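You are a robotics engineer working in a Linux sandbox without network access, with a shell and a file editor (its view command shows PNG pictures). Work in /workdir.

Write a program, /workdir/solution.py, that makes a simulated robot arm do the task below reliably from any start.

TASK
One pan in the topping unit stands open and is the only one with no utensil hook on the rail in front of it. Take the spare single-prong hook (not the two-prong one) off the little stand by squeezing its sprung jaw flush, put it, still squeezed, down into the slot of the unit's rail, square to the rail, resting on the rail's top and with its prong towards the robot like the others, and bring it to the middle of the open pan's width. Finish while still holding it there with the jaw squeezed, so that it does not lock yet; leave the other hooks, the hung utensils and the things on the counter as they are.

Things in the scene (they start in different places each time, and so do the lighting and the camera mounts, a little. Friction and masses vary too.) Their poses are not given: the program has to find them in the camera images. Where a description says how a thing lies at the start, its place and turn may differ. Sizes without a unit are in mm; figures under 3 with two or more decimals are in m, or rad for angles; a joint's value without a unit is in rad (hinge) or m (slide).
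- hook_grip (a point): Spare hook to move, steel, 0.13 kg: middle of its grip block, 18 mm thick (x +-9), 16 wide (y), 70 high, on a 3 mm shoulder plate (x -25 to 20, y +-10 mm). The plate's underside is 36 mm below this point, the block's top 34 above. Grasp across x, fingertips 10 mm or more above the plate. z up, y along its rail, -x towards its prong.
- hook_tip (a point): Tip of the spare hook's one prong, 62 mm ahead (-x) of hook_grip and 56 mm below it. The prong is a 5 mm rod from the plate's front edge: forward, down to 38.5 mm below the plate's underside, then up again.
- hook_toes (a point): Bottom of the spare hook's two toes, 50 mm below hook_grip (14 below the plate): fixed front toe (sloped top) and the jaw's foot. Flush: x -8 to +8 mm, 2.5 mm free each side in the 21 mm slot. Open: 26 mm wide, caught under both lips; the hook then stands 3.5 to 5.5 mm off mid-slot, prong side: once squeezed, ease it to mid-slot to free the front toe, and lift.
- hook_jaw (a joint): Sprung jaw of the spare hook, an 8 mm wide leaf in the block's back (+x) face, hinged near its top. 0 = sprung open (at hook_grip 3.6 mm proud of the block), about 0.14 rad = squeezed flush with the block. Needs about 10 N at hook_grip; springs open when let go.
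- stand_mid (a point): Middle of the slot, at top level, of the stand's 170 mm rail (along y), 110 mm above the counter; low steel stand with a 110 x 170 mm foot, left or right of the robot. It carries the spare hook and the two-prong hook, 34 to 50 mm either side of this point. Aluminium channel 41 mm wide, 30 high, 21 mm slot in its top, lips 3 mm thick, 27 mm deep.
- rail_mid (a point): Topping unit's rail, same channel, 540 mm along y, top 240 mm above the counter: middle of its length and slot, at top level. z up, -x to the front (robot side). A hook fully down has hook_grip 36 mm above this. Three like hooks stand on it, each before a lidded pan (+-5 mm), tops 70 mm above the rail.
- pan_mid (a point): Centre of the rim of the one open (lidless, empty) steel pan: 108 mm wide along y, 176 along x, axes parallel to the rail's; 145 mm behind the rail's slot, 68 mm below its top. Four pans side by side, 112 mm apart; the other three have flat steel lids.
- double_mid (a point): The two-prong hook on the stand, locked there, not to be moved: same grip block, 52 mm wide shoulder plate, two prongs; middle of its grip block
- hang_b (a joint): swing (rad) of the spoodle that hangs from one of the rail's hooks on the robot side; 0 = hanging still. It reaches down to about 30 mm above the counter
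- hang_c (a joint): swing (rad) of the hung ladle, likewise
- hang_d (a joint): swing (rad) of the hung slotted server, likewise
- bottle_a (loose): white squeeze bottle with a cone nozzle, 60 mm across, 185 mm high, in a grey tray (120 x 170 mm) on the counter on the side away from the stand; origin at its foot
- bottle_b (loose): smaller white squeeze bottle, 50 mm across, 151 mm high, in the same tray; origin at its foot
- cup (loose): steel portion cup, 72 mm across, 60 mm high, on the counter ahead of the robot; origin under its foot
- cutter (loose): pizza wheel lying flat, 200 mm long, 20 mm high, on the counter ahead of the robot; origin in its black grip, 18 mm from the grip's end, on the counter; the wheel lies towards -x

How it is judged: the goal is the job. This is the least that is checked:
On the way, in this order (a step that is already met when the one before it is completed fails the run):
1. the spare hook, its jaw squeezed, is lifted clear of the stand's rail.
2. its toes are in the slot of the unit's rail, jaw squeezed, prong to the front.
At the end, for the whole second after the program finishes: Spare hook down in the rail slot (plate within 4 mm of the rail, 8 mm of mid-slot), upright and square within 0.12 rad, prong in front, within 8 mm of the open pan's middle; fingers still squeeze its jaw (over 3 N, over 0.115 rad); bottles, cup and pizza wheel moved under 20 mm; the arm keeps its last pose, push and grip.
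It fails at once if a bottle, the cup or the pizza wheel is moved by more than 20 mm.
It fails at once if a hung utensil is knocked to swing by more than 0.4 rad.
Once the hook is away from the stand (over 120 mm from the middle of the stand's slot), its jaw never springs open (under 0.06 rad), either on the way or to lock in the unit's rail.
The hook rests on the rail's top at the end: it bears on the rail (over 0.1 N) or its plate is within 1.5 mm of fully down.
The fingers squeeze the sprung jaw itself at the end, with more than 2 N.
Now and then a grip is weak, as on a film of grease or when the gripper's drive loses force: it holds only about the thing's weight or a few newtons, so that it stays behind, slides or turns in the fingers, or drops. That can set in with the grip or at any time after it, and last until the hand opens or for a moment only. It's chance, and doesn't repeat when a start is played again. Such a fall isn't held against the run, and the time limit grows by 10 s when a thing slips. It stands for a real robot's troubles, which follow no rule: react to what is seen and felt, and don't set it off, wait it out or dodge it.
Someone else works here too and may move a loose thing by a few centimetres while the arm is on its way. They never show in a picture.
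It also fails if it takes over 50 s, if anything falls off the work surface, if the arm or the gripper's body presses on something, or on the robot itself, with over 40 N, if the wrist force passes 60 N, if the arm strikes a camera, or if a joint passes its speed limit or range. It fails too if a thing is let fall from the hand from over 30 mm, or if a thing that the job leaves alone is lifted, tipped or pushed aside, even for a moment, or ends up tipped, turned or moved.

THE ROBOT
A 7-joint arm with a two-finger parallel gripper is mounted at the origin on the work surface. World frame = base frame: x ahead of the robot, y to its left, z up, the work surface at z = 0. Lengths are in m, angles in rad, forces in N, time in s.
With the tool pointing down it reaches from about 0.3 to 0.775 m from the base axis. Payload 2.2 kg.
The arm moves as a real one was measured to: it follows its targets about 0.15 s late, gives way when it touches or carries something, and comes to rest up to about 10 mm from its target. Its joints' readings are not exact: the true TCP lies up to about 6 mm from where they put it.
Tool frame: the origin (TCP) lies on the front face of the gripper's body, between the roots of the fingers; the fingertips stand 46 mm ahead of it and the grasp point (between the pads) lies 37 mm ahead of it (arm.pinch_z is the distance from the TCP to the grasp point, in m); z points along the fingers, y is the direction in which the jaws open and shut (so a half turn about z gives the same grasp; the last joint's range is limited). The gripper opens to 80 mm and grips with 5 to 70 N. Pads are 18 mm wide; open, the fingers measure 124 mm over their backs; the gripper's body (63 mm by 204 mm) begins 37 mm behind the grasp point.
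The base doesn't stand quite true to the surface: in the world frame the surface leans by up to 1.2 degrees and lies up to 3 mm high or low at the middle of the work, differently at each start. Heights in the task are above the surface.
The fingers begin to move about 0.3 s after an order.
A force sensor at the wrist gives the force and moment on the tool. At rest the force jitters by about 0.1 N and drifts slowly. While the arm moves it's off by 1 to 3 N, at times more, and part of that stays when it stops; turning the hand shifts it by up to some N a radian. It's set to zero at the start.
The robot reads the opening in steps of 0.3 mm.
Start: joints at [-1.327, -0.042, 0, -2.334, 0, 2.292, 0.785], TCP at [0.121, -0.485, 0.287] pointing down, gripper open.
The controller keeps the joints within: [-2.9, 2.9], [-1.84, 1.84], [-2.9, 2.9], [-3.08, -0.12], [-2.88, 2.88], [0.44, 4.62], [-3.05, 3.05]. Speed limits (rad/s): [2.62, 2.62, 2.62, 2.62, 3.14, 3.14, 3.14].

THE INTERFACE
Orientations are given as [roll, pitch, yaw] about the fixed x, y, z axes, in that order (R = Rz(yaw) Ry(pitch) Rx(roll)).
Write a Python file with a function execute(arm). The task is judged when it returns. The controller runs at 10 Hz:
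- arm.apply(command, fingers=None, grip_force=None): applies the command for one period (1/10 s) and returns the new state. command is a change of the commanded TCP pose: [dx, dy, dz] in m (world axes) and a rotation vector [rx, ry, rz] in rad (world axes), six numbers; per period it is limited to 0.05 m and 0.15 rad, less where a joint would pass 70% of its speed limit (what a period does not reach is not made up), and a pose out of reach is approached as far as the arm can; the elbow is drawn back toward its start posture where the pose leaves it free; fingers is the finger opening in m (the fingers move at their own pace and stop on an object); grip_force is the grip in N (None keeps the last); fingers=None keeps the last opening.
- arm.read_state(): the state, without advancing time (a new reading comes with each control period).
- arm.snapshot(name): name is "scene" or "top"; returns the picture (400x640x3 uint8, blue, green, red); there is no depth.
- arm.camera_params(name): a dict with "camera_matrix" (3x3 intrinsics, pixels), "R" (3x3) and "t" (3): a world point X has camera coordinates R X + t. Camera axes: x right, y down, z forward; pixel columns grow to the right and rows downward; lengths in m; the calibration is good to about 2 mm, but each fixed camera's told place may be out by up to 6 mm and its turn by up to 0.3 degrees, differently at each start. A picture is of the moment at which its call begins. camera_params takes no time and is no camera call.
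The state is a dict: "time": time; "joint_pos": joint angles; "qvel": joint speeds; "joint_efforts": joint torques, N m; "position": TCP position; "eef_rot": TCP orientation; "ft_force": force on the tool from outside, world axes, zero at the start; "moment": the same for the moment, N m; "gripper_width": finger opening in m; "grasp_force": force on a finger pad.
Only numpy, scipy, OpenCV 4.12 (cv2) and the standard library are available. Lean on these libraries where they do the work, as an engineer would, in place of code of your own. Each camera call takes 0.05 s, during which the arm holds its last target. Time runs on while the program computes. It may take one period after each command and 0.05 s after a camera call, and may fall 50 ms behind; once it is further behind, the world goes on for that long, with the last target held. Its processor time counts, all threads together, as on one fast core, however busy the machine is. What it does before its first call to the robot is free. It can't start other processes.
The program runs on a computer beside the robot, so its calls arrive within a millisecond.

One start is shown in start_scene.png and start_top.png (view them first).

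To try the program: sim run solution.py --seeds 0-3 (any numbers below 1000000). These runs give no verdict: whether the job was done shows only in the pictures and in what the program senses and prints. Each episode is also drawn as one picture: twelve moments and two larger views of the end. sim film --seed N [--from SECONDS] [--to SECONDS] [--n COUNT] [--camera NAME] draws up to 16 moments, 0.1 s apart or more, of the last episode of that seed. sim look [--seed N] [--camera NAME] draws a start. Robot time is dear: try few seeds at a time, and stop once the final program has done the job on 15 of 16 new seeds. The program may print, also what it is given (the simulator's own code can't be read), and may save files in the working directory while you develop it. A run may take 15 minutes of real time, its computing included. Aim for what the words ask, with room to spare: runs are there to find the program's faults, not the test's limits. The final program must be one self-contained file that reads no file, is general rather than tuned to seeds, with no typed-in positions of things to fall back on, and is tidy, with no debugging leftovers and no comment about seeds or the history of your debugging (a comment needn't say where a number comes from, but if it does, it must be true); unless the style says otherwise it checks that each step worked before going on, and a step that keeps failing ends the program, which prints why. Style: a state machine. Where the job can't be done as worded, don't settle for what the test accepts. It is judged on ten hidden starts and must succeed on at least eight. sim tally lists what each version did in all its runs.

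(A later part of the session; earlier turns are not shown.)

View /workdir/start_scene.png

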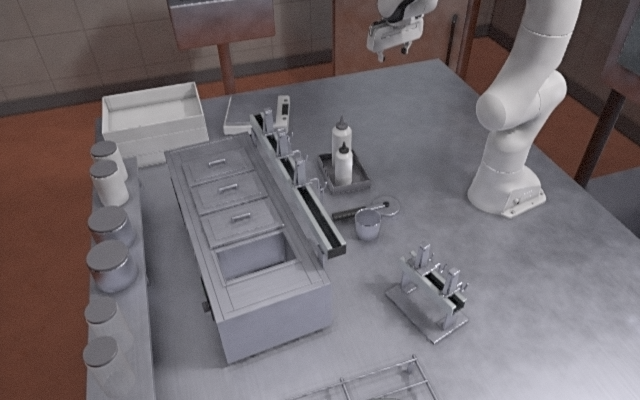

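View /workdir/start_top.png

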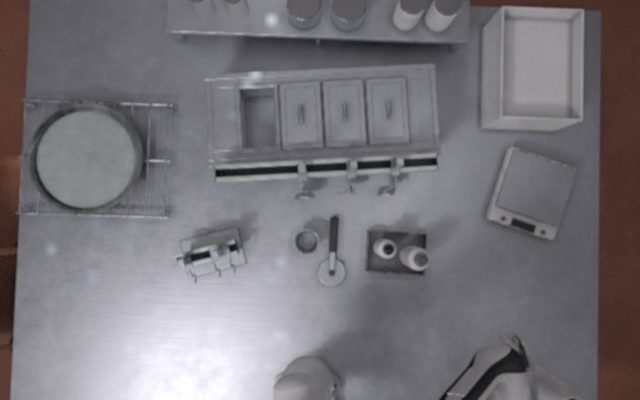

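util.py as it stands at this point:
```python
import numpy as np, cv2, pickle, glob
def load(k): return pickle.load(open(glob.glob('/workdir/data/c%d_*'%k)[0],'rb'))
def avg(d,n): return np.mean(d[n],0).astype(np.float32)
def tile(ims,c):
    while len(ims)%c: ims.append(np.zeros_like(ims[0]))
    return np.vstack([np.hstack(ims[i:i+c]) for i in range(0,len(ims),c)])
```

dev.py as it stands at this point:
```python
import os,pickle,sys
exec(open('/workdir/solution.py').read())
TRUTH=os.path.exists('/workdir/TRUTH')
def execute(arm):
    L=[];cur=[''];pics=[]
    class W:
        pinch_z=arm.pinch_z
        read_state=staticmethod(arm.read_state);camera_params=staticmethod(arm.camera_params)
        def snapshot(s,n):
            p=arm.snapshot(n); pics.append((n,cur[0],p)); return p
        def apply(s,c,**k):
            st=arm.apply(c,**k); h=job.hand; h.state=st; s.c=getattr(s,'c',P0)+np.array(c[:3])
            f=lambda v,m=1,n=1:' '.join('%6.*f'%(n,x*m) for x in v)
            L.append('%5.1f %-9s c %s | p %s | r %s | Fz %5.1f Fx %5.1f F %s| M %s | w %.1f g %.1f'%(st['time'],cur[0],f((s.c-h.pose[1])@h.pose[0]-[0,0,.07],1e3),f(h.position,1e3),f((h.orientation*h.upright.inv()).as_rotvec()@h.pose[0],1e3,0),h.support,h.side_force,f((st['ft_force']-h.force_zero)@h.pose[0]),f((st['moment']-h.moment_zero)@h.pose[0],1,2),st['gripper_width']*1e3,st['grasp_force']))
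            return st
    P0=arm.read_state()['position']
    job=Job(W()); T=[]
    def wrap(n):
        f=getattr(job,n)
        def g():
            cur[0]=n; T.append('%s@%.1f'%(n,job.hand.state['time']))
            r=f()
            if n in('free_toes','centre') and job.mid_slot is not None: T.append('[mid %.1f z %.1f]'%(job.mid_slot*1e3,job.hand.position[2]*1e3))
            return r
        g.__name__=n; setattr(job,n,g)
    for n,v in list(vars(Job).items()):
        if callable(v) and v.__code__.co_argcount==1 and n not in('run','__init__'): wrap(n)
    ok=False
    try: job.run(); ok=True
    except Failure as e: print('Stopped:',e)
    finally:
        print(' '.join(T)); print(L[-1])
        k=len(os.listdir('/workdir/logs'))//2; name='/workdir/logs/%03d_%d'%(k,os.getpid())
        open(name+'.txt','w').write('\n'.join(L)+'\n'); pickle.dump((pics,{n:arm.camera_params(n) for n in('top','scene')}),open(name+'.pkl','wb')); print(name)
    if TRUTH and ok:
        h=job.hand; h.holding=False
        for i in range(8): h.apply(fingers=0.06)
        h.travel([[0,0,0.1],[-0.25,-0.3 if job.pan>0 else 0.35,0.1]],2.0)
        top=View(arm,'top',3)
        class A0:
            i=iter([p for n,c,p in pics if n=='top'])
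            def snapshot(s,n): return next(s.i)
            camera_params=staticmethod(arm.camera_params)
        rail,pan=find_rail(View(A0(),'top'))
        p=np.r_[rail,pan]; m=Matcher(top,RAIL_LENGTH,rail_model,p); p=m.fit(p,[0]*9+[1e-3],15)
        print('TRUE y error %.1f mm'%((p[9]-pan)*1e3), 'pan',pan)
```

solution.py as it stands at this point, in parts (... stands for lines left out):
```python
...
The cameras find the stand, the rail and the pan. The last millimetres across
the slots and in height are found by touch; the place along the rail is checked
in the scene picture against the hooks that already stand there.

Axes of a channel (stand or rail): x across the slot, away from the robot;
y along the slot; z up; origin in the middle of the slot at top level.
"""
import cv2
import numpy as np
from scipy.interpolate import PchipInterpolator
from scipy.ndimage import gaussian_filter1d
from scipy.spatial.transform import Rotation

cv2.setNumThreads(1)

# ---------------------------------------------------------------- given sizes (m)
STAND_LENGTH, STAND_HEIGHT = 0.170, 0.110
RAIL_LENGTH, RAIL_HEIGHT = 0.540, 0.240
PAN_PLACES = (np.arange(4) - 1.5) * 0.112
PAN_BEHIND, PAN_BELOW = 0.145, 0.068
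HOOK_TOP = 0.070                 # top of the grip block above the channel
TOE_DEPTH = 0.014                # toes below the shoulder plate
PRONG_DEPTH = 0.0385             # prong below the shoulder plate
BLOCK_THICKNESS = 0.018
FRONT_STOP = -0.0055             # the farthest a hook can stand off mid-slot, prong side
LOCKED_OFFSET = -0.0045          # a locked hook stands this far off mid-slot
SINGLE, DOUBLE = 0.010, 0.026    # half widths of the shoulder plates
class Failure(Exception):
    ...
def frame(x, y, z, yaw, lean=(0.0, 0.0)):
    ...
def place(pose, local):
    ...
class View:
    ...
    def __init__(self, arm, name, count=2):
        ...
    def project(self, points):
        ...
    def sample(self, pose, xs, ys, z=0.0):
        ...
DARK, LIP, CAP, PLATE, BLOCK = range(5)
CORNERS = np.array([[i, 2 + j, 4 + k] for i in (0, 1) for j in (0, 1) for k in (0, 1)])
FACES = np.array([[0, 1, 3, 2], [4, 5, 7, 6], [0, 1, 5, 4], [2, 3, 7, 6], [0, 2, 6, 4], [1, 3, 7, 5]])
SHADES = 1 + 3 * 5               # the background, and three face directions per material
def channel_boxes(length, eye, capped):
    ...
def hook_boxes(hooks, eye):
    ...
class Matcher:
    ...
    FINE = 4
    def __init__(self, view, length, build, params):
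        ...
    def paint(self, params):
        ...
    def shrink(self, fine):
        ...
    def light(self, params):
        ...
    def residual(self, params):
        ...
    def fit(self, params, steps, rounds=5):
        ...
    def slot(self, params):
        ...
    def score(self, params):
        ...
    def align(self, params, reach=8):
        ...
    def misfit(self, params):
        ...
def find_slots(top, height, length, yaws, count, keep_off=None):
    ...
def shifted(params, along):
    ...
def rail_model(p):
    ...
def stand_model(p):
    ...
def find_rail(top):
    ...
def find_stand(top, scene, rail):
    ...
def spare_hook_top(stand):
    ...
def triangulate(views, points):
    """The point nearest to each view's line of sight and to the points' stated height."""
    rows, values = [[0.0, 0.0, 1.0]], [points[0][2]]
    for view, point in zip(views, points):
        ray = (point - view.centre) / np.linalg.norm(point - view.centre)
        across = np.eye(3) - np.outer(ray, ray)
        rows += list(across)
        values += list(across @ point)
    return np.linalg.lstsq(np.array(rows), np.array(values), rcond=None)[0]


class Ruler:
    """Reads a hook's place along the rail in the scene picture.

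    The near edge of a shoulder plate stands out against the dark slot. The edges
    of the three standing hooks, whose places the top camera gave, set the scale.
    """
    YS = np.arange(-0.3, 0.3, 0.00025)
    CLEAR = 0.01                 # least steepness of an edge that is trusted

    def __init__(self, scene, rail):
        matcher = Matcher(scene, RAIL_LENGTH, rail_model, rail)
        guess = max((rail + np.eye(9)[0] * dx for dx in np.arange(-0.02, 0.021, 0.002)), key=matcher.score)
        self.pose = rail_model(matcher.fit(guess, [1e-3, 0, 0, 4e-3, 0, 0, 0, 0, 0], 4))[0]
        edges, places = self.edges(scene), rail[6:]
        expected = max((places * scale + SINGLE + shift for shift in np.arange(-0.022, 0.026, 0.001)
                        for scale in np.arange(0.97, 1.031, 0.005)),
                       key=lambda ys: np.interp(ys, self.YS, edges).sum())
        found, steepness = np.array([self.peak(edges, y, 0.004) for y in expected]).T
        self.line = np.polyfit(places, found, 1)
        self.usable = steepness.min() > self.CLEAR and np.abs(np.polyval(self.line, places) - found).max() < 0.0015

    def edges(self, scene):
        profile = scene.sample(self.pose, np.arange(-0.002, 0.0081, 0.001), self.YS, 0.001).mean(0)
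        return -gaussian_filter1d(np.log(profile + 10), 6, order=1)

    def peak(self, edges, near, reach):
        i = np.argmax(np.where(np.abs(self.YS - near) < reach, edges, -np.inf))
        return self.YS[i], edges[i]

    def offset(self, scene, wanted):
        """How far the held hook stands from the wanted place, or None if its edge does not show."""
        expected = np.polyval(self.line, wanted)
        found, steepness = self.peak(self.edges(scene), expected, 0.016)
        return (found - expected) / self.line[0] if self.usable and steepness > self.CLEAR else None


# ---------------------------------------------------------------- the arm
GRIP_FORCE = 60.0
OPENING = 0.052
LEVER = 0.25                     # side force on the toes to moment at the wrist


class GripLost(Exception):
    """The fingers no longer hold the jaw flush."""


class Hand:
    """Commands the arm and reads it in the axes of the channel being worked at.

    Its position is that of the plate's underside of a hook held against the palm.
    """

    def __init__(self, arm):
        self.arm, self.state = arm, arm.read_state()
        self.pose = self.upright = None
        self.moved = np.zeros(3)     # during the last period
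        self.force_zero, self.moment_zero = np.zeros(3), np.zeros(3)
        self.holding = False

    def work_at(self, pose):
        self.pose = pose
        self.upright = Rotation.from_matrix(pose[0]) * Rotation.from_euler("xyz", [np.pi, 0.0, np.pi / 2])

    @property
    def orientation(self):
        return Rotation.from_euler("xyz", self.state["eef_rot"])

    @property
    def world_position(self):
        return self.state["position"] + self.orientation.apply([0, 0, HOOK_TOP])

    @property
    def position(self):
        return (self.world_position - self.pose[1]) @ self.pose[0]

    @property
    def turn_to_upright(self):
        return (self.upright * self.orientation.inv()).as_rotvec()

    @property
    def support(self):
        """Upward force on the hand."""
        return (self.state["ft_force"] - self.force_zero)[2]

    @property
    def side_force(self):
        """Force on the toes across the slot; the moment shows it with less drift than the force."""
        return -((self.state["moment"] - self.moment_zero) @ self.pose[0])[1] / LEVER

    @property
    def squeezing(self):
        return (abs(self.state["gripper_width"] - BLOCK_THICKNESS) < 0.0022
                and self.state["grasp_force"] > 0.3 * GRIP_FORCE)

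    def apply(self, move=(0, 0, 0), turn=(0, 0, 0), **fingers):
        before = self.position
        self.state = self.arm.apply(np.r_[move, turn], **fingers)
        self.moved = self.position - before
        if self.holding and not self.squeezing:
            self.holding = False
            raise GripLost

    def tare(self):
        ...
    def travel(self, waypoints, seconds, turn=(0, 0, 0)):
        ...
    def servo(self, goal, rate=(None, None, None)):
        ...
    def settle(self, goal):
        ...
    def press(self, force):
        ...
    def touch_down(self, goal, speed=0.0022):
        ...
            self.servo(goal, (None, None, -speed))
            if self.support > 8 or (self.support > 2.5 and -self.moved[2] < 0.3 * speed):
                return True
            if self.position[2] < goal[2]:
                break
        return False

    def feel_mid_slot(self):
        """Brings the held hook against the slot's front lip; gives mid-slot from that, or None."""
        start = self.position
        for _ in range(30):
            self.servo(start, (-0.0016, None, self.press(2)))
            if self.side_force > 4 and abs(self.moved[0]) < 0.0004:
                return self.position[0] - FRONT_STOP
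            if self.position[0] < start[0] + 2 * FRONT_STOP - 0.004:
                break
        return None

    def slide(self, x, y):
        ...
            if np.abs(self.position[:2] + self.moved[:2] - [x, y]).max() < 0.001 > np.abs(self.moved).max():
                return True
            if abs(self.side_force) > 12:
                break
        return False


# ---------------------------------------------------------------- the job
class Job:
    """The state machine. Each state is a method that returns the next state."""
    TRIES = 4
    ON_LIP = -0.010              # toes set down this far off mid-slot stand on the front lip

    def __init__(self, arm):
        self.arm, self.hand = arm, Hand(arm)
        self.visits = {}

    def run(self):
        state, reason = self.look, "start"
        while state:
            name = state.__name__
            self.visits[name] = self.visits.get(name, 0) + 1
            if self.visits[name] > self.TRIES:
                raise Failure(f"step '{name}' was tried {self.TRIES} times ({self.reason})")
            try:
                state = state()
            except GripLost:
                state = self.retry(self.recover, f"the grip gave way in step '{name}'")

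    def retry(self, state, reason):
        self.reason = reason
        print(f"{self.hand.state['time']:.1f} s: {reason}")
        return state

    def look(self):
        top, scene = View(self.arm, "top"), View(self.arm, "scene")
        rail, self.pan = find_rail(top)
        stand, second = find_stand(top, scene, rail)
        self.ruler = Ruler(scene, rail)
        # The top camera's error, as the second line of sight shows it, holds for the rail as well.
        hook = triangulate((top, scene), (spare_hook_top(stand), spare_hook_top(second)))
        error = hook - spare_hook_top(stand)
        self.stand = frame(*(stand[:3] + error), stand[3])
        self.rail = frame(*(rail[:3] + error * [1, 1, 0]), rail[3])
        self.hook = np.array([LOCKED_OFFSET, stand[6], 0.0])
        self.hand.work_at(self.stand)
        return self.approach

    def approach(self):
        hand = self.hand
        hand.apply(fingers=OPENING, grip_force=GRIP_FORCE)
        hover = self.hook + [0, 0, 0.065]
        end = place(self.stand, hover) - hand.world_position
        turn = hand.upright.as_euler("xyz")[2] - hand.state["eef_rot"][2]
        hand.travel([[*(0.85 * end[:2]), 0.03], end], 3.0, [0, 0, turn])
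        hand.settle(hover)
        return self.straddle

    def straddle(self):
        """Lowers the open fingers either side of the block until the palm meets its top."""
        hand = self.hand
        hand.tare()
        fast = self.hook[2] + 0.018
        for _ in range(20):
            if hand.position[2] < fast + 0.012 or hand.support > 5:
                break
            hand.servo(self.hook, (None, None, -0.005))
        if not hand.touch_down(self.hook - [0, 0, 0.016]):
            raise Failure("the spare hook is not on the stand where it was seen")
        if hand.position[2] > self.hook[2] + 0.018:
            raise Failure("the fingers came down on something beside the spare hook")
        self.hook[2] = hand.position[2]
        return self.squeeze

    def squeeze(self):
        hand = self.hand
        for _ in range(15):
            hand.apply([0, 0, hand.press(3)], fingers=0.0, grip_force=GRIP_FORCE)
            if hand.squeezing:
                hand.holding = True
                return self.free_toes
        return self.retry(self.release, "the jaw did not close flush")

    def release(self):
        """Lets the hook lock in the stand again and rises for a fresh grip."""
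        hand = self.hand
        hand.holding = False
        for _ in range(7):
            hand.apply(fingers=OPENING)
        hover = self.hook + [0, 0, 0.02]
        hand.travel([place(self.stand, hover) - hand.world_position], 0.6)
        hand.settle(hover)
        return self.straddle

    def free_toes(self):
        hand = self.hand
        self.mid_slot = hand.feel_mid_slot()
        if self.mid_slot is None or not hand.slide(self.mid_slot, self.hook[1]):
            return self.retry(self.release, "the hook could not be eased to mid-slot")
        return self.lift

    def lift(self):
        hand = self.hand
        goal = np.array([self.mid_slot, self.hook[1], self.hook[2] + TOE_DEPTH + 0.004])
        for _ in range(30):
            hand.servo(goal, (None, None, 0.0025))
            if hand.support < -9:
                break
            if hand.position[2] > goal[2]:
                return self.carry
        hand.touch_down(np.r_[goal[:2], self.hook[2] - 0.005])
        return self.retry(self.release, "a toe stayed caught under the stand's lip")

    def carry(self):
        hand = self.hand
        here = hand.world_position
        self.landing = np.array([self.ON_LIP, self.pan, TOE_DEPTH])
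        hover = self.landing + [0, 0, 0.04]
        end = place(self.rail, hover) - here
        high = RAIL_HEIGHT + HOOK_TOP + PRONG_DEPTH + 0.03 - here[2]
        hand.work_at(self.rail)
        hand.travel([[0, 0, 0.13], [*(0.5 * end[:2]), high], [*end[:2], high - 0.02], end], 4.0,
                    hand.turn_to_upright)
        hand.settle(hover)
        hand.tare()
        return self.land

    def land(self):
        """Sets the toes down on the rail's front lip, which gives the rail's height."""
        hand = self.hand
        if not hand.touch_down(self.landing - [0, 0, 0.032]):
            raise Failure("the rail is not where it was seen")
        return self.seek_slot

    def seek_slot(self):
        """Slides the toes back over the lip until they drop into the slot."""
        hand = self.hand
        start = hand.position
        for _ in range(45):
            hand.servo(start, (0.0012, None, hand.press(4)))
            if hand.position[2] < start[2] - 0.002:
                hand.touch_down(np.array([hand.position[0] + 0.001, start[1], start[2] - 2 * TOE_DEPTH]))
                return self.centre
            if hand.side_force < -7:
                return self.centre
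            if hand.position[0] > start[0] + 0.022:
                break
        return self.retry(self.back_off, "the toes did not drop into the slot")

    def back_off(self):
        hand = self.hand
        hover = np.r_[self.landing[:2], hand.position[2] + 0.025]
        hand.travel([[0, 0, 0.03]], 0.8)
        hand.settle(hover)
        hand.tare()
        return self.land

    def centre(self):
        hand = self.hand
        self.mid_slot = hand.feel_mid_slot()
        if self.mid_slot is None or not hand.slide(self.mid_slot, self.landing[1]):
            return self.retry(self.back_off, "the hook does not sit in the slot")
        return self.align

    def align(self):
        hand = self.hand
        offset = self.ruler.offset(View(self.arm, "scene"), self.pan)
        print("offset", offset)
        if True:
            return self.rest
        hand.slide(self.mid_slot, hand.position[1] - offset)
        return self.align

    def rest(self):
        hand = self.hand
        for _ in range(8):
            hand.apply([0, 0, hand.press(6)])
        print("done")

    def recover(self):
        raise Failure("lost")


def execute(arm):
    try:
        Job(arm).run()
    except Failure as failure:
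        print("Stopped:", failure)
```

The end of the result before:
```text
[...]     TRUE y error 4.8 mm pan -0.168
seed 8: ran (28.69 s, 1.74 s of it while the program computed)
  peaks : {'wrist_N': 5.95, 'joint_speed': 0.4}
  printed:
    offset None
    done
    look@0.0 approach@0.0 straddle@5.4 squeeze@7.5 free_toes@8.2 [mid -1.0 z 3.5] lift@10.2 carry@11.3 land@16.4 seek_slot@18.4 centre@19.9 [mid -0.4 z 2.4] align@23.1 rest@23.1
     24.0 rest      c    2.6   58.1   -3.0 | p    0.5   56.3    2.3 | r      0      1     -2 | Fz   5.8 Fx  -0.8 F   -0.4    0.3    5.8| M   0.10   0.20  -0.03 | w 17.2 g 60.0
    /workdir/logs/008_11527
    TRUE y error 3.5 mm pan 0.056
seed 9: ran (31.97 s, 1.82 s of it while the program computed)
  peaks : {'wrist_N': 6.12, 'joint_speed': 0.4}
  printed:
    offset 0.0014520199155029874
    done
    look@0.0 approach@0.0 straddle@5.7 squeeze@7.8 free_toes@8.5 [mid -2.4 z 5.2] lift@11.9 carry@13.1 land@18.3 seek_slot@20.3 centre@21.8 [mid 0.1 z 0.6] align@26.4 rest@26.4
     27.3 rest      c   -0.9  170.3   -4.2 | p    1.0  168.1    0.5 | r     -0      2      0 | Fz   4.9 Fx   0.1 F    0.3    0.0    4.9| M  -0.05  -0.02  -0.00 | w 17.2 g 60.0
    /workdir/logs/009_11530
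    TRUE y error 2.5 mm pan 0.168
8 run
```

```bash
cd /workdir; tail -12 logs/002_10201.txt; cat > t4.py <<'E'
import sys,pickle,glob,cv2,numpy as np
from solution import *
from util import tile
class A:
    def __init__(s,ps,cp): s.i=iter(ps); s.cp=cp
    def snapshot(s,n): return next(s.i)
    def camera_params(s,n): return s.cp[n]
ims=[]
for f in sys.argv[1:]:
    pics,cp=pickle.load(open(glob.glob('logs/*%s*.pkl'%f)[0],'rb'))
    top=View(A([p for n,c,p in pics if n=='top'],cp),'top'); S=[p for n,c,p in pics if n=='scene']
    rail,pan=find_rail(top); v0=View(A(S,cp),'scene'); R=Ruler(v0,rail); v=View(A(S[2:],cp),'scene')
    print(f,R.usable,R.offset(v,pan))
    for vv,y in [(v0,y) for y in rail[6:]]+[(v,pan)]:
        e=np.polyval(R.line,y)
        c=vv.sample(R.pose,np.arange(-.025,.025,.00025),e+np.arange(-.04,.04,.00025),0.001)
        c=cv2.cvtColor((c*230/np.percentile(c,99)).clip(0,255).astype(np.uint8),cv2.COLOR_GRAY2BGR); c[:40,160]=(0,0,255); c[-40:,160]=(0,0,255); c[0]=0
        ims.append(c)
cv2.imwrite('pics/a.png',tile(ims,4))
E
python3 t4.py 8360 8361 10194 10198 10199 10516 11272 11527 11530
```

View /workdir/pics/a.png

```text
  9.5 free_toes c  -13.4  -42.0    1.4 | p   -3.5  -40.4    0.2 | r      2    -11      4 | Fz   0.0 Fx   5.7 F    5.6    1.3    0.0| M   0.33  -1.42  -0.02 | w 17.5 g 59.8
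  9.6 free_toes c  -11.7  -42.6    0.8 | p   -3.4  -40.6    0.2 | r      1    -11      4 | Fz   1.3 Fx   4.2 F    4.1    1.4    1.3| M   0.36  -1.05  -0.02 | w 17.5 g 59.8
  9.7 free_toes c  -10.0  -43.1    0.6 | p   -3.2  -41.0    0.2 | r      1    -11      3 | Fz   3.5 Fx   1.6 F    1.6    1.2    3.5| M   0.32  -0.40  -0.00 | w 17.5 g 59.7
  9.8 free_toes c   -8.4  -43.6    1.0 | p   -3.1  -41.2    0.2 | r      1    -11      2 | Fz   4.5 Fx  -0.2 F    0.0    1.2    4.5| M   0.30   0.05  -0.01 | w 17.5 g 59.7
  9.9 free_toes c   -6.8  -44.0    1.8 | p   -3.0  -41.7    0.2 | r      1    -11      1 | Fz   4.4 Fx  -0.6 F   -0.6    1.2    4.4| M   0.30   0.16  -0.01 | w 17.5 g 59.7
 10.0 free_toes c   -5.2  -44.2    2.5 | p   -2.7  -42.8    0.2 | r      0    -10     -1 | Fz   3.6 Fx  -0.5 F   -0.5    1.3    3.6| M   0.27   0.13  -0.01 | w 17.5 g 59.7
 10.1 free_toes c   -3.7  -44.2    3.0 | p   -2.4  -44.1    0.2 | r     -1     -9     -4 | Fz   2.8 Fx  -0.4 F   -0.7    0.9    2.8| M   0.22   0.11   0.00 | w 17.5 g 59.7
 10.2 free_toes c   -2.3  -43.8    3.2 | p   -2.0  -45.2    0.3 | r     -2     -7     -7 | Fz   1.0 Fx  -0.2 F   -0.4    0.2    1.0| M   0.10   0.04   0.01 | w 17.5 g 59.7
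 10.3 free_toes c   -1.1  -43.1    2.9 | p   -1.8  -46.1    0.4 | r     -3     -5     -9 | Fz  -0.5 Fx   0.1 F   -0.4   -0.2   -0.5| M   0.02  -0.02   0.01 | w 17.5 g 59.7
 10.4 free_toes c    0.1  -42.2    2.2 | p   -1.8  -46.6    0.5 | r     -4     -3    -10 | Fz  -1.5 Fx  -0.0 F   -0.5   -0.1   -1.5| M  -0.02   0.01   0.02 | w 17.5 g 59.7
 10.5 free_toes c    1.2  -41.2    1.1 | p   -1.6  -46.4    0.8 | r     -5     -3     -9 | Fz  -1.2 Fx   0.0 F   -0.5    0.0   -1.2| M   0.00  -0.01  -0.02 | w 17.5 g 59.7
 10.6 free_toes c    2.2  -40.2    0.2 | p   -1.2  -45.7    1.3 | r     -4     -3     -8 | Fz  -1.3 Fx  -0.0 F   -0.4   -0.2   -1.3| M  -0.01   0.01  -0.00 | w 17.8 g 12.3
8360 True -0.0018267729556609173
8361 True 0.01572859410169504
10194 True -0.0023678325320506933
10198 True -0.0020119301871608652
10199 True -0.0012120323379954242
10516 True 0.012093751227182592
11272 True 0.003269536205825676
11527 True None
11530 True 0.0014520199155029874
```

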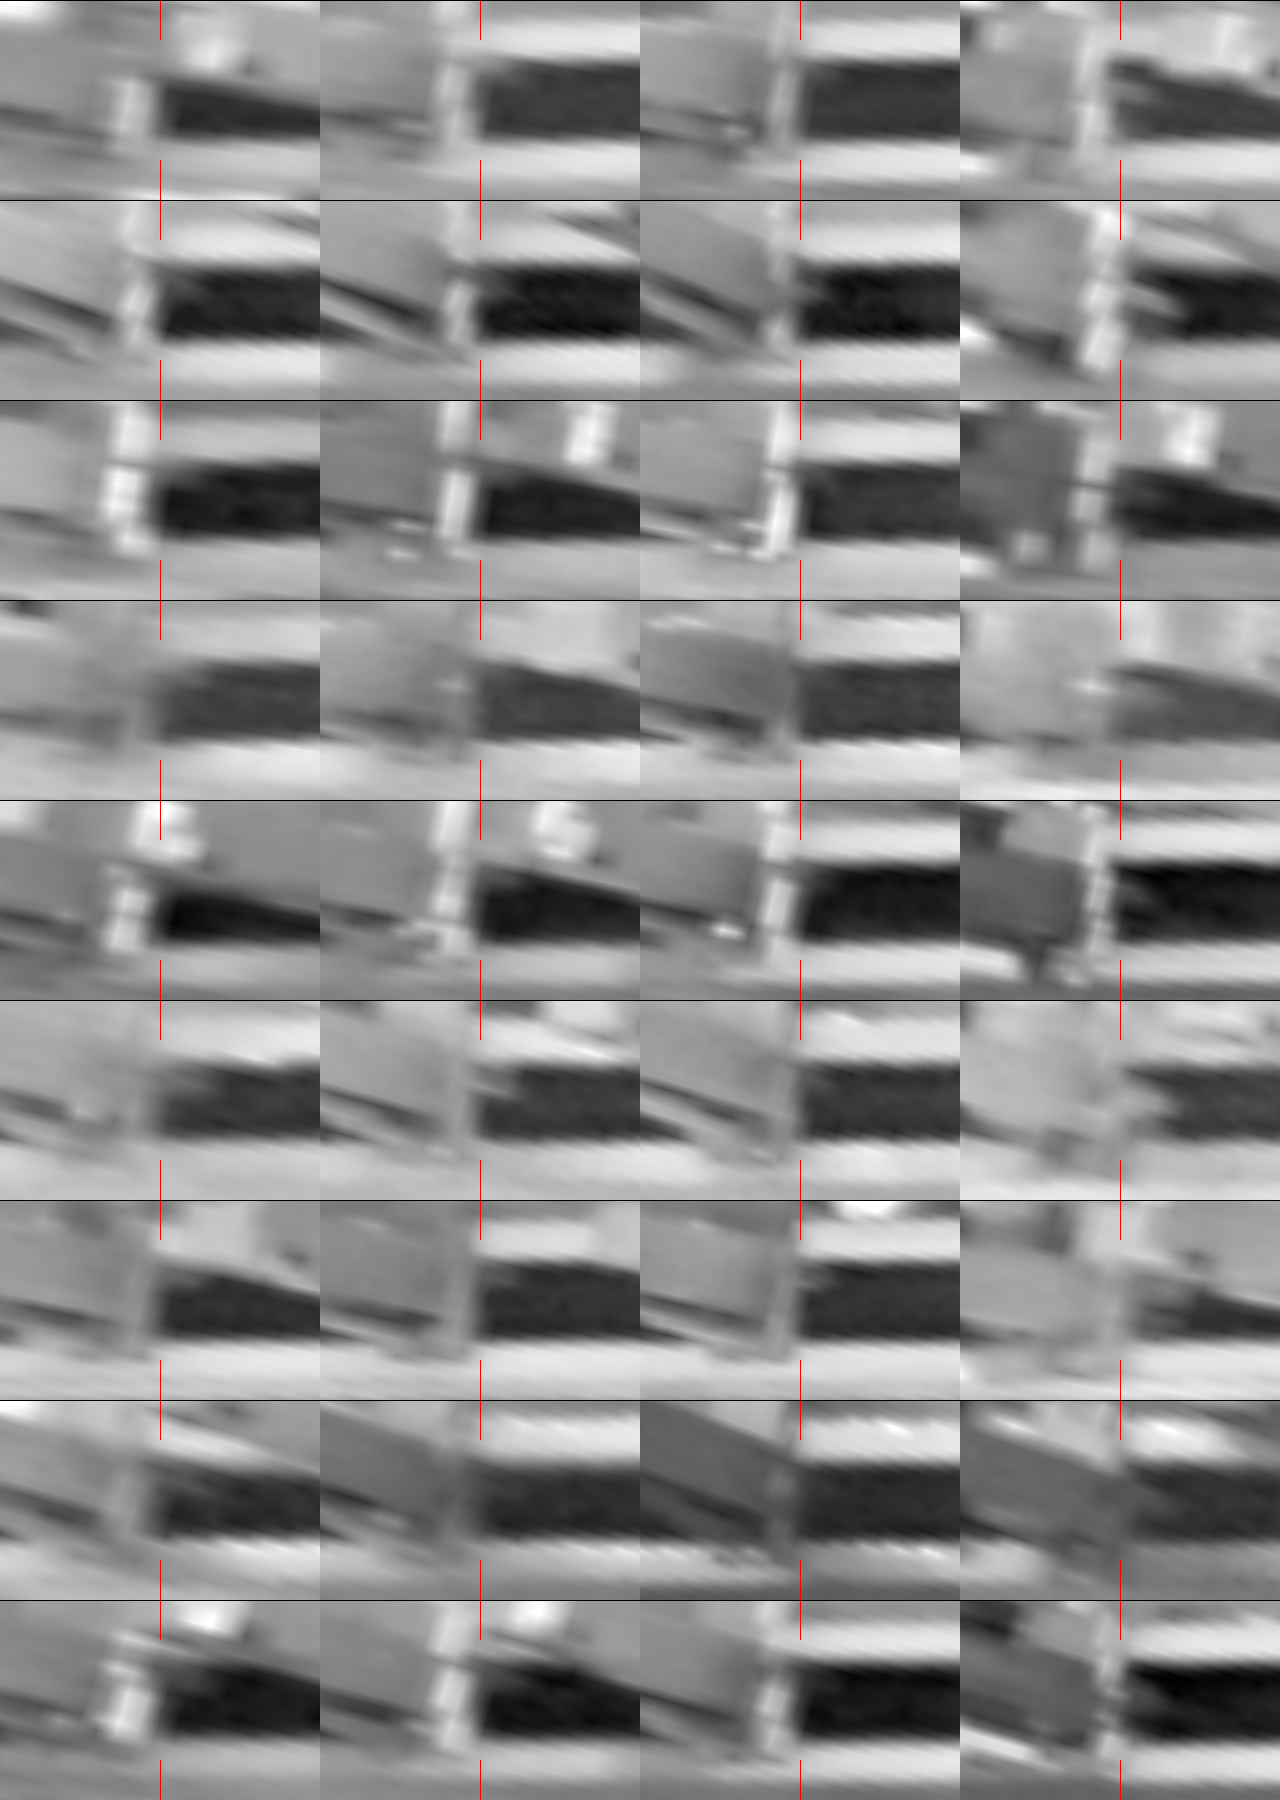

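```bash
cd /workdir; python3 - <<'E'
s=open('solution.py').read()
a=s.index("    def edges(self, scene):"); b=s.index("# ---------------------------------------------------------------- the arm")
s=s[:a]+'''    def edges(self, scene):
        """Fall in brightness along the back of the slot, where neither toes nor blocks are in view."""
        profile = scene.sample(self.pose, np.arange(0.004, 0.0086, 0.0005), self.YS, 0.001).mean(0)
        return -gaussian_filter1d(np.log(profile + 30), 6, order=1)

    def peak(self, edges, near, reach):
        """Place and steepness of the one clear edge near a place; the steepness is 0 if there is none."""
        peaks = [i for i in argrelmax(edges)[0] if abs(self.YS[i] - near) < reach]
        peaks.sort(key=lambda i: -edges[i])
        if not peaks or (len(peaks) > 1 and edges[peaks[1]] > 0.6 * edges[peaks[0]]):
            return near, 0.0
        return self.YS[peaks[0]], edges[peaks[0]]

    def offset(self, scene, wanted):
        """How far the held hook stands from the wanted place, or None if its edge does not show."""
        expected = np.polyval(self.line, wanted)
        found, steepness = self.peak(self.edges(scene), expected, 0.014)
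        return (found - expected) / self.line[0] if self.usable and steepness > self.CLEAR else None


'''+s[b:]
s=s.replace("CLEAR = 0.01 ","CLEAR = 0.005")
s=s.replace("from scipy.spatial","from scipy.signal import argrelmax\nfrom scipy.spatial")
s=s.replace("import cv2\n","from collections import Counter\nfrom dataclasses import dataclass\n\nimport cv2\n",1)
s=s.replace("GRIP_FORCE = 60.0","GRIP_FORCE = 65.0")
s=s.replace('''    """The fingers no longer hold the jaw flush."""''','''    """The grip is worse than the present step needs."""''')
s=s.replace("        self.holding = False\n\n    def work_at","        self.needs = None            # the grip check that every period must pass\n\n    def work_at")
a=s.index("    @property\n    def squeezing"); b=s.index("    def tare")
s=s[:a]+'''    def holds(self):
        return self.state["gripper_width"] > BLOCK_THICKNESS - 0.003

    def holds_flush(self):
        return self.holds() and self.state["gripper_width"] < BLOCK_THICKNESS + 0.0007 and self.state["grasp_force"] > 4

    def holds_firmly(self):
        return self.holds_flush() and self.state["grasp_force"] > 0.5 * GRIP_FORCE

    def apply(self, move=(0, 0, 0), turn=(0, 0, 0), **fingers):
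        before = self.position
        self.state = self.arm.apply(np.r_[move, turn], **fingers)
        self.moved = self.position - before
        if self.needs and not self.needs():
            self.needs = None
            raise GripLost

    def close(self, check):
        """Orders the full squeeze. False if the check does not come true."""
        for _ in range(15):
            self.apply(fingers=0.0, grip_force=GRIP_FORCE)
            if check():
                return True
        return False

'''+s[b:]
s=s.replace('''    def feel_mid_slot(self):''','''    def rise(self, goal):
        """Draws the toes straight out of the slot, up to goal. False if one catches."""
        for _ in range(40):
            self.servo(goal, (None, None, 0.0025))
            if self.support < -9:
                break
            if self.position[2] > goal[2]:
                return True
        return False

    def feel_mid_slot(self):''')
s=s[:s.index("# ---------------------------------------------------------------- the job")]+'''# ---------------------------------------------------------------- the job
@dataclass
class Seat:
    """A place for the hook in a channel; mid-slot (x) and the top (z) are updated by touch."""
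    pose: tuple
    y: float
    x: float = 0.0
    z: float = 0.0

    def at(self, dx=0.0, dz=0.0):
        return np.array([self.x + dx, self.y, self.z + dz])


class Job:
    """The state machine. Each state is a method that returns the next one, or None when done.

    look > approach > straddle > squeeze > free_toes > lift > carry > land > seek_slot > centre > align > rest

    The hand opens only at the stand: a hook that needs a fresh grip is taken back there.
    """
    TRIES = 5
    ON_LIP = -0.008              # toes set down this far off mid-slot stand on the front lip
    CLEARANCE = 0.045            # under the toes before landing; allows for a hook that has slid down
    SLID = 0.014                 # a landing this much too high means that the hook has slid

    def __init__(self, arm):
        self.arm, self.hand = arm, Hand(arm)
        self.stand = self.rail = self.seat = self.ruler = None
        self.pan = 0.0
        self.trouble = ""

    def run(self):
        state, visits = self.look, Counter()
        while state:
            name = state.__name__
            visits[name] += 1
            if visits[name] > self.TRIES:
                raise Failure(f"step '{name}' was tried {self.TRIES} times; {self.trouble}")
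            try:
                state = state()
            except GripLost:
                state = self.retry(self.recover, f"the grip gave way in step '{name}'")

    def retry(self, state, trouble):
        self.trouble = trouble
        print(f"{self.hand.state['time']:.1f} s: {trouble}")
        return state

    def head_for(self, seat):
        self.seat = seat
        self.hand.work_at(seat.pose)

    def way_to(self, point):
        return place(self.seat.pose, point) - self.hand.world_position

    def look(self):
        top, scene = View(self.arm, "top"), View(self.arm, "scene")
        rail, self.pan = find_rail(top)
        stand, second = find_stand(top, scene, rail)
        self.ruler = Ruler(scene, rail)
        # The top camera's error, as the second line of sight shows it, holds for the rail as well.
        error = triangulate((top, scene), (spare_hook_top(stand), spare_hook_top(second))) - spare_hook_top(stand)
        self.stand = Seat(frame(*(stand[:3] + error), stand[3]), stand[6])
        self.rail = Seat(frame(*(rail[:3] + error * [1, 1, 0]), rail[3]), self.pan)
        self.head_for(self.stand)
        return self.approach

    def approach(self):
        hand, hover = self.hand, self.stand.at(LOCKED_OFFSET, 0.065)
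        hand.apply(fingers=OPENING, grip_force=GRIP_FORCE)
        end = self.way_to(hover)
        turn = hand.upright.as_euler("xyz")[2] - hand.state["eef_rot"][2]
        hand.travel([[*(0.85 * end[:2]), 0.03], end], 3.0, [0, 0, turn])
        hand.settle(hover)
        hand.tare()
        return self.straddle

    def straddle(self):
        """Lowers the open fingers either side of the block until the palm meets its top."""
        hand, stand = self.hand, self.stand
        hand.touch_down(stand.at(LOCKED_OFFSET, 0.03), 0.005)
        if not hand.touch_down(stand.at(LOCKED_OFFSET, -0.016)):
            raise Failure("the spare hook does not stand on the stand")
        if hand.position[2] > stand.z + 0.025:
            raise Failure("the fingers came down on something instead of beside the spare hook")
        return self.squeeze

    def squeeze(self):
        hand = self.hand
        if not hand.close(hand.holds_firmly):
            return self.retry(self.release, "the jaw did not close firmly")
        hand.needs = hand.holds_firmly
        return self.free_toes

    def free_toes(self):
        """Eases the squeezed hook to mid-slot, where both toes clear the lips."""
        hand, stand = self.hand, self.stand
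        if stand.z and hand.position[2] > stand.z + 0.7 * TOE_DEPTH:     # left standing on the lips
            return self.lift
        mid_slot = hand.feel_mid_slot()
        if mid_slot is None or not hand.slide(mid_slot, stand.y):
            return self.retry(self.release, "the hook could not be eased to mid-slot")
        stand.x, stand.z = mid_slot, hand.position[2]
        self.rail.x = stand.x      # what the cameras and the arm disagree by is much the same there
        return self.lift

    def lift(self):
        hand = self.hand
        if not hand.rise(self.stand.at(dz=TOE_DEPTH + 0.002)):
            return self.retry(self.put_back, "a toe stayed caught under the stand's lip")
        hand.travel([[0, 0, 0.07]], 1.0)
        self.head_for(self.rail)
        return self.carry

    def carry(self):
        """Takes the hook to above its seat, passing over the tops of the rail's hooks."""
        hand, hover = self.hand, self.seat.at(self.ON_LIP, TOE_DEPTH + self.CLEARANCE)
        hand.needs = hand.holds
        end = self.way_to(hover)
        high = RAIL_HEIGHT + HOOK_TOP + PRONG_DEPTH + 0.04 - hand.world_position[2]
        hand.travel([[0, 0, min(high, 0.07)], [*(0.5 * end[:2]), high], end + [0, 0, 0.06], end], 3.4,
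                    hand.turn_to_upright)
        hand.settle(hover)
        hand.tare()
        return self.land

    def land(self):
        """Sets the toes down on the front lip, which gives the channel's height."""
        hand, seat = self.hand, self.seat
        if seat is self.rail:
            hand.needs = hand.holds_flush
        if not hand.touch_down(seat.at(self.ON_LIP, -0.018)):
            raise Failure("the hook found nothing to land on where the channel was seen")
        if seat is self.rail and hand.position[2] > seat.z + TOE_DEPTH + self.SLID and hand.state["time"] < 24:
            return self.retry(self.withdraw, "the hook has slid in the fingers")
        return self.seek_slot

    def seek_slot(self):
        """Slides the toes back over the lip until they drop into the slot."""
        hand = self.hand
        start = hand.position
        for _ in range(45):
            hand.servo(start, (0.0012, None, hand.press(4)))
            if hand.position[2] < start[2] - 0.002:
                if hand.touch_down(np.array([hand.position[0] + 0.001, start[1], start[2] - self.CLEARANCE])):
                    return self.centre
                break
            if hand.side_force < -7:           # at the back lip: they were in the slot already
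                return self.centre
            if hand.position[0] > self.seat.x + 0.009:
                break
        if self.seat is self.stand and not hand.holds_flush():
            return self.release
        return self.retry(self.back_off, "the toes did not drop into the slot")

    def centre(self):
        """Makes sure by the front lip that the toes are in the slot, and goes to mid-slot."""
        hand, seat = self.hand, self.seat
        if seat is self.stand:
            seat.y = hand.position[1]
            return self.release
        mid_slot = hand.feel_mid_slot()
        if mid_slot is None or not hand.slide(mid_slot, seat.y):
            return self.retry(self.back_off, "the hook does not sit in the slot")
        seat.x = mid_slot
        return self.align

    def align(self):
        """Slides the hook along the rail until the scene picture shows it at the pan's middle."""
        hand, rail = self.hand, self.rail
        for _ in range(3):
            offset = self.ruler.offset(View(self.arm, "scene"), self.pan)
            if offset is None:
                print("The hook's plate does not show clearly; its place along the rail is not checked again.")
                return self.rest
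            if abs(offset) < 0.002:
                return self.rest
            rail.y = hand.position[1] - offset
            if not hand.slide(rail.x, rail.y):
                break
            hand.apply()
        return self.retry(self.centre, "the hook does not come to the pan's middle")

    def rest(self):
        """Leaves the hook bearing on the rail, its jaw still squeezed."""
        hand = self.hand
        steady = 0
        for _ in range(30):
            hand.apply([0, 0, hand.press(7)])
            steady = steady + 1 if hand.support > 4 and np.abs(hand.moved).max() < 0.0002 else 0
            if steady == 4:
                print(f"{hand.state['time']:.1f} s: the hook rests in the rail before the open pan, squeezed.")
                return None
        return self.retry(self.centre, "the hook does not come to rest on the rail")

    # ------------------------------------------------------------ when a step has failed
    def recover(self):
        hand = self.hand
        over_stand = np.linalg.norm((place(self.stand.pose, self.stand.at()) - hand.world_position)[:2]) < 0.025
        if over_stand:
            self.head_for(self.stand)
            return self.put_back if hand.holds() else self.release
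        if not hand.holds():
            raise Failure("the hook has dropped from the fingers away from the stand")
        if hand.close(hand.holds_flush):
            return self.back_off
        return self.withdraw

    def put_back(self):
        """Lowers the hook straight into the stand's slot again."""
        hand, stand = self.hand, self.stand
        hand.needs = None
        if hand.position[2] > stand.z + 0.003:
            hand.touch_down(stand.at(dz=TOE_DEPTH + 0.012), 0.004)
            hand.touch_down(stand.at(dz=-0.016))
        return self.release

    def release(self):
        """Lets go of the hook at the stand, for a fresh grip."""
        hand = self.hand
        hand.needs = None
        for _ in range(7):
            hand.apply(fingers=OPENING)
        hover = np.r_[self.stand.at(LOCKED_OFFSET)[:2], hand.position[2] + 0.012]
        hand.settle(hover)
        hand.tare()
        return self.straddle

    def clear_channel(self):
        hand, seat = self.hand, self.seat
        here = hand.position
        in_slot = here[2] < seat.z + TOE_DEPTH and abs(here[0] - seat.x) < -FRONT_STOP + 0.002
        if not hand.rise(np.array([seat.x if in_slot else here[0], here[1], here[2] + TOE_DEPTH + 0.002])):
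            raise Failure("the hook is caught in the slot")

    def back_off(self):
        """Lifts the hook off the channel for another landing."""
        hand = self.hand
        self.clear_channel()
        hand.settle(np.r_[self.seat.at(self.ON_LIP)[:2], hand.position[2]])
        hand.tare()
        return self.land

    def withdraw(self):
        """Takes the hook from the rail back to the stand."""
        self.hand.needs = self.hand.holds
        self.clear_channel()
        self.head_for(self.stand)
        return self.carry


def execute(arm):
    try:
        Job(arm).run()
    except Failure as failure:
        print("Stopped:", failure)
'''
open('solution.py','w').write(s)
d=open('dev.py').read()
d=d.replace("if n in('free_toes','centre') and job.mid_slot is not None: T.append('[mid %.1f z %.1f]'%(job.mid_slot*1e3,","if n in('free_toes','centre','land'): T.append('[x %.1f z %.1f]'%(job.seat.x*1e3,")
d=d.replace("h.holding=False","h.needs=None").replace("('run','__init__')","('run','__init__','clear_channel')")
d=d.replace("    ok=False\n","""    ok=False
    o0=Ruler.offset
    def o1(s,*a):
        r=o0(s,*a); T.append('<%s>'%(r and round(r*1e3,1))); return r
    Ruler.offset=o1
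""").replace("print(L[-1])","print(L[-1]); print('min g',min([float(l.split()[-1]) for l in L if l.split()[1] in('carry','land','seek_slot','centre','align','rest','lift')] or [0]))")
open('dev.py','w').write(d)
E
sed -i 's/R.offset(v,pan))/R.offset(v,pan),R.peak(R.edges(v),np.polyval(R.line,pan),.014)[1])/' t4.py
python3 t4.py 8360 8361 10194 10198 10199 10516 11272 11527 11530
cat > t5.py <<'E'
from util import *
from solution import *
import time
class A:
    def __init__(s,d): s.d=d; s.i=0
    def snapshot(s,n): s.i+=1; return s.d[n][s.i%2]
    def camera_params(s,n): return s.d[n+'_p']
for k in range(28):
    a=A(load(k)); top,sc=View(a,'top'),View(a,'scene'); rail,pan=find_rail(top); st,s2=find_stand(top,sc,rail); R=Ruler(sc,rail)
    e=R.edges(sc); P=np.array([R.peak(e,y,.004) for y in np.polyval(R.line,rail[6:])])
    print(k,R.usable,R.line.round(4),(P[:,1]*1e3).round(1),((P[:,0]-np.polyval(R.line,rail[6:]))*1e3).round(1),'empty:',R.offset(sc,pan))
E
python3 t5.py
```

```text
8360 True -0.0016754242903069922 0.022793405
8361 True 0.001375533016676394 0.024375169
10194 True 0.000794567506712354 0.020878373
10198 True -0.0026144900502688214 0.011533974
10199 True 0.00010601910131384618 0.044259053
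10516 True None 0.0
11272 True 0.0036895618209601775 0.013956366
11527 True 0.003404393659439974 0.011033753
11530 True 0.0007035748511587329 0.027610669
0 True [0.9748 0.0094] [23.5 29.6 26.4] [-0.2  0.3 -0.1] empty: None
1 True [0.992  0.0147] [35.9 47.3 41.2] [-0.1  0.1 -0.1] empty: None
2 True [0.9594 0.0205] [29.3 39.5 47.4] [ 0.2 -0.6  0.4] empty: None
3 True [0.9858 0.0199] [28.8 27.4 42.2] [-0.6  0.9 -0.3] empty: None
4 True [1.0128 0.0053] [15.3 13.7 21.8] [ 0. -0.  0.] empty: None
5 True [0.9833 0.0094] [40.6 45.  43. ] [-0.1  0.2 -0.1] empty: None
6 True [0.9941 0.0092] [18.7 24.8 25.2] [ 0.2 -0.5  0.4] empty: None
7 True [0.9738 0.0138] [24.5 27.2 27.4] [-0.2  0.4 -0.2] empty: None
8 True [0.9965 0.0105] [17.3 18.2 20.2] [-0.3  0.4 -0.1] empty: None
9 True [0.9943 0.0171] [30.7 42.5 43.5] [-0.3  0.5 -0.3] empty: None
10 True [0.9849 0.0153] [15.4 18.  22.2] [ 0.3 -0.5  0.2] empty: None
11 True [1.0051 0.0124] [23.4 23.5 26.2] [-0.4  0.5 -0.2] empty: None
12 False [1.0007 0.0044] [0.1 2.1 9.9] [ 0.5 -1.   0.5] empty: None
13 True [0.9854 0.0061] [37.7 50.3 49.4] [-0.   0.1 -0.1] empty: None
14 True [0.9952 0.0164] [13.4 13.9 14.3] [ 0.7 -1.   0.3] empty: None
15 True [0.9592 0.0227] [28.1 31.2 35.8] [ 0.6 -1.2  0.6] empty: None
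16 False [0.9878 0.0261] [ 8.7  0.  22.7] [0.2 0.  0.3] empty: None
17 False [0.9839 0.0087] [ 0. 41. 54.] [ 0.  -0.1  0. ] empty: None
18 True [0.9842 0.0164] [ 9.5 17.1 17.2] [ 0.4 -0.6  0.2] empty: None
19 True [0.9961 0.0058] [21.8 15.2 37. ] [ 0.1 -0.2  0.1] empty: None
20 True [1.0077 0.0119] [17.6 25.8 33.3] [-0.5  0.7 -0.2] empty: None
21 True [0.9951 0.0072] [26.2 30.8 36. ] [-0.1  0.2 -0.1] empty: None
22 True [0.9991 0.0215] [17.4 24.4 23.5] [-0.   0.1 -0. ] empty: None
23 True [1.0002 0.0142] [16.8 17.  20.5] [-0.1  0.2 -0.1] empty: None
24 True [0.9772 0.0117] [36.4 46.4 46.7] [ 0.  -0.1  0. ] empty: None
25 True [1.0024 0.015 ] [20.8 26.9 30. ] [-0.3  0.7 -0.3] empty: None
26 True [0.9896 0.0248] [22.9 23.9 20.5] [ 0.3 -0.5  0.3] empty: None
27 True [0.9744 0.0188] [28.2 29.8 40.9] [ 0.4 -0.5  0.2] empty: None
```

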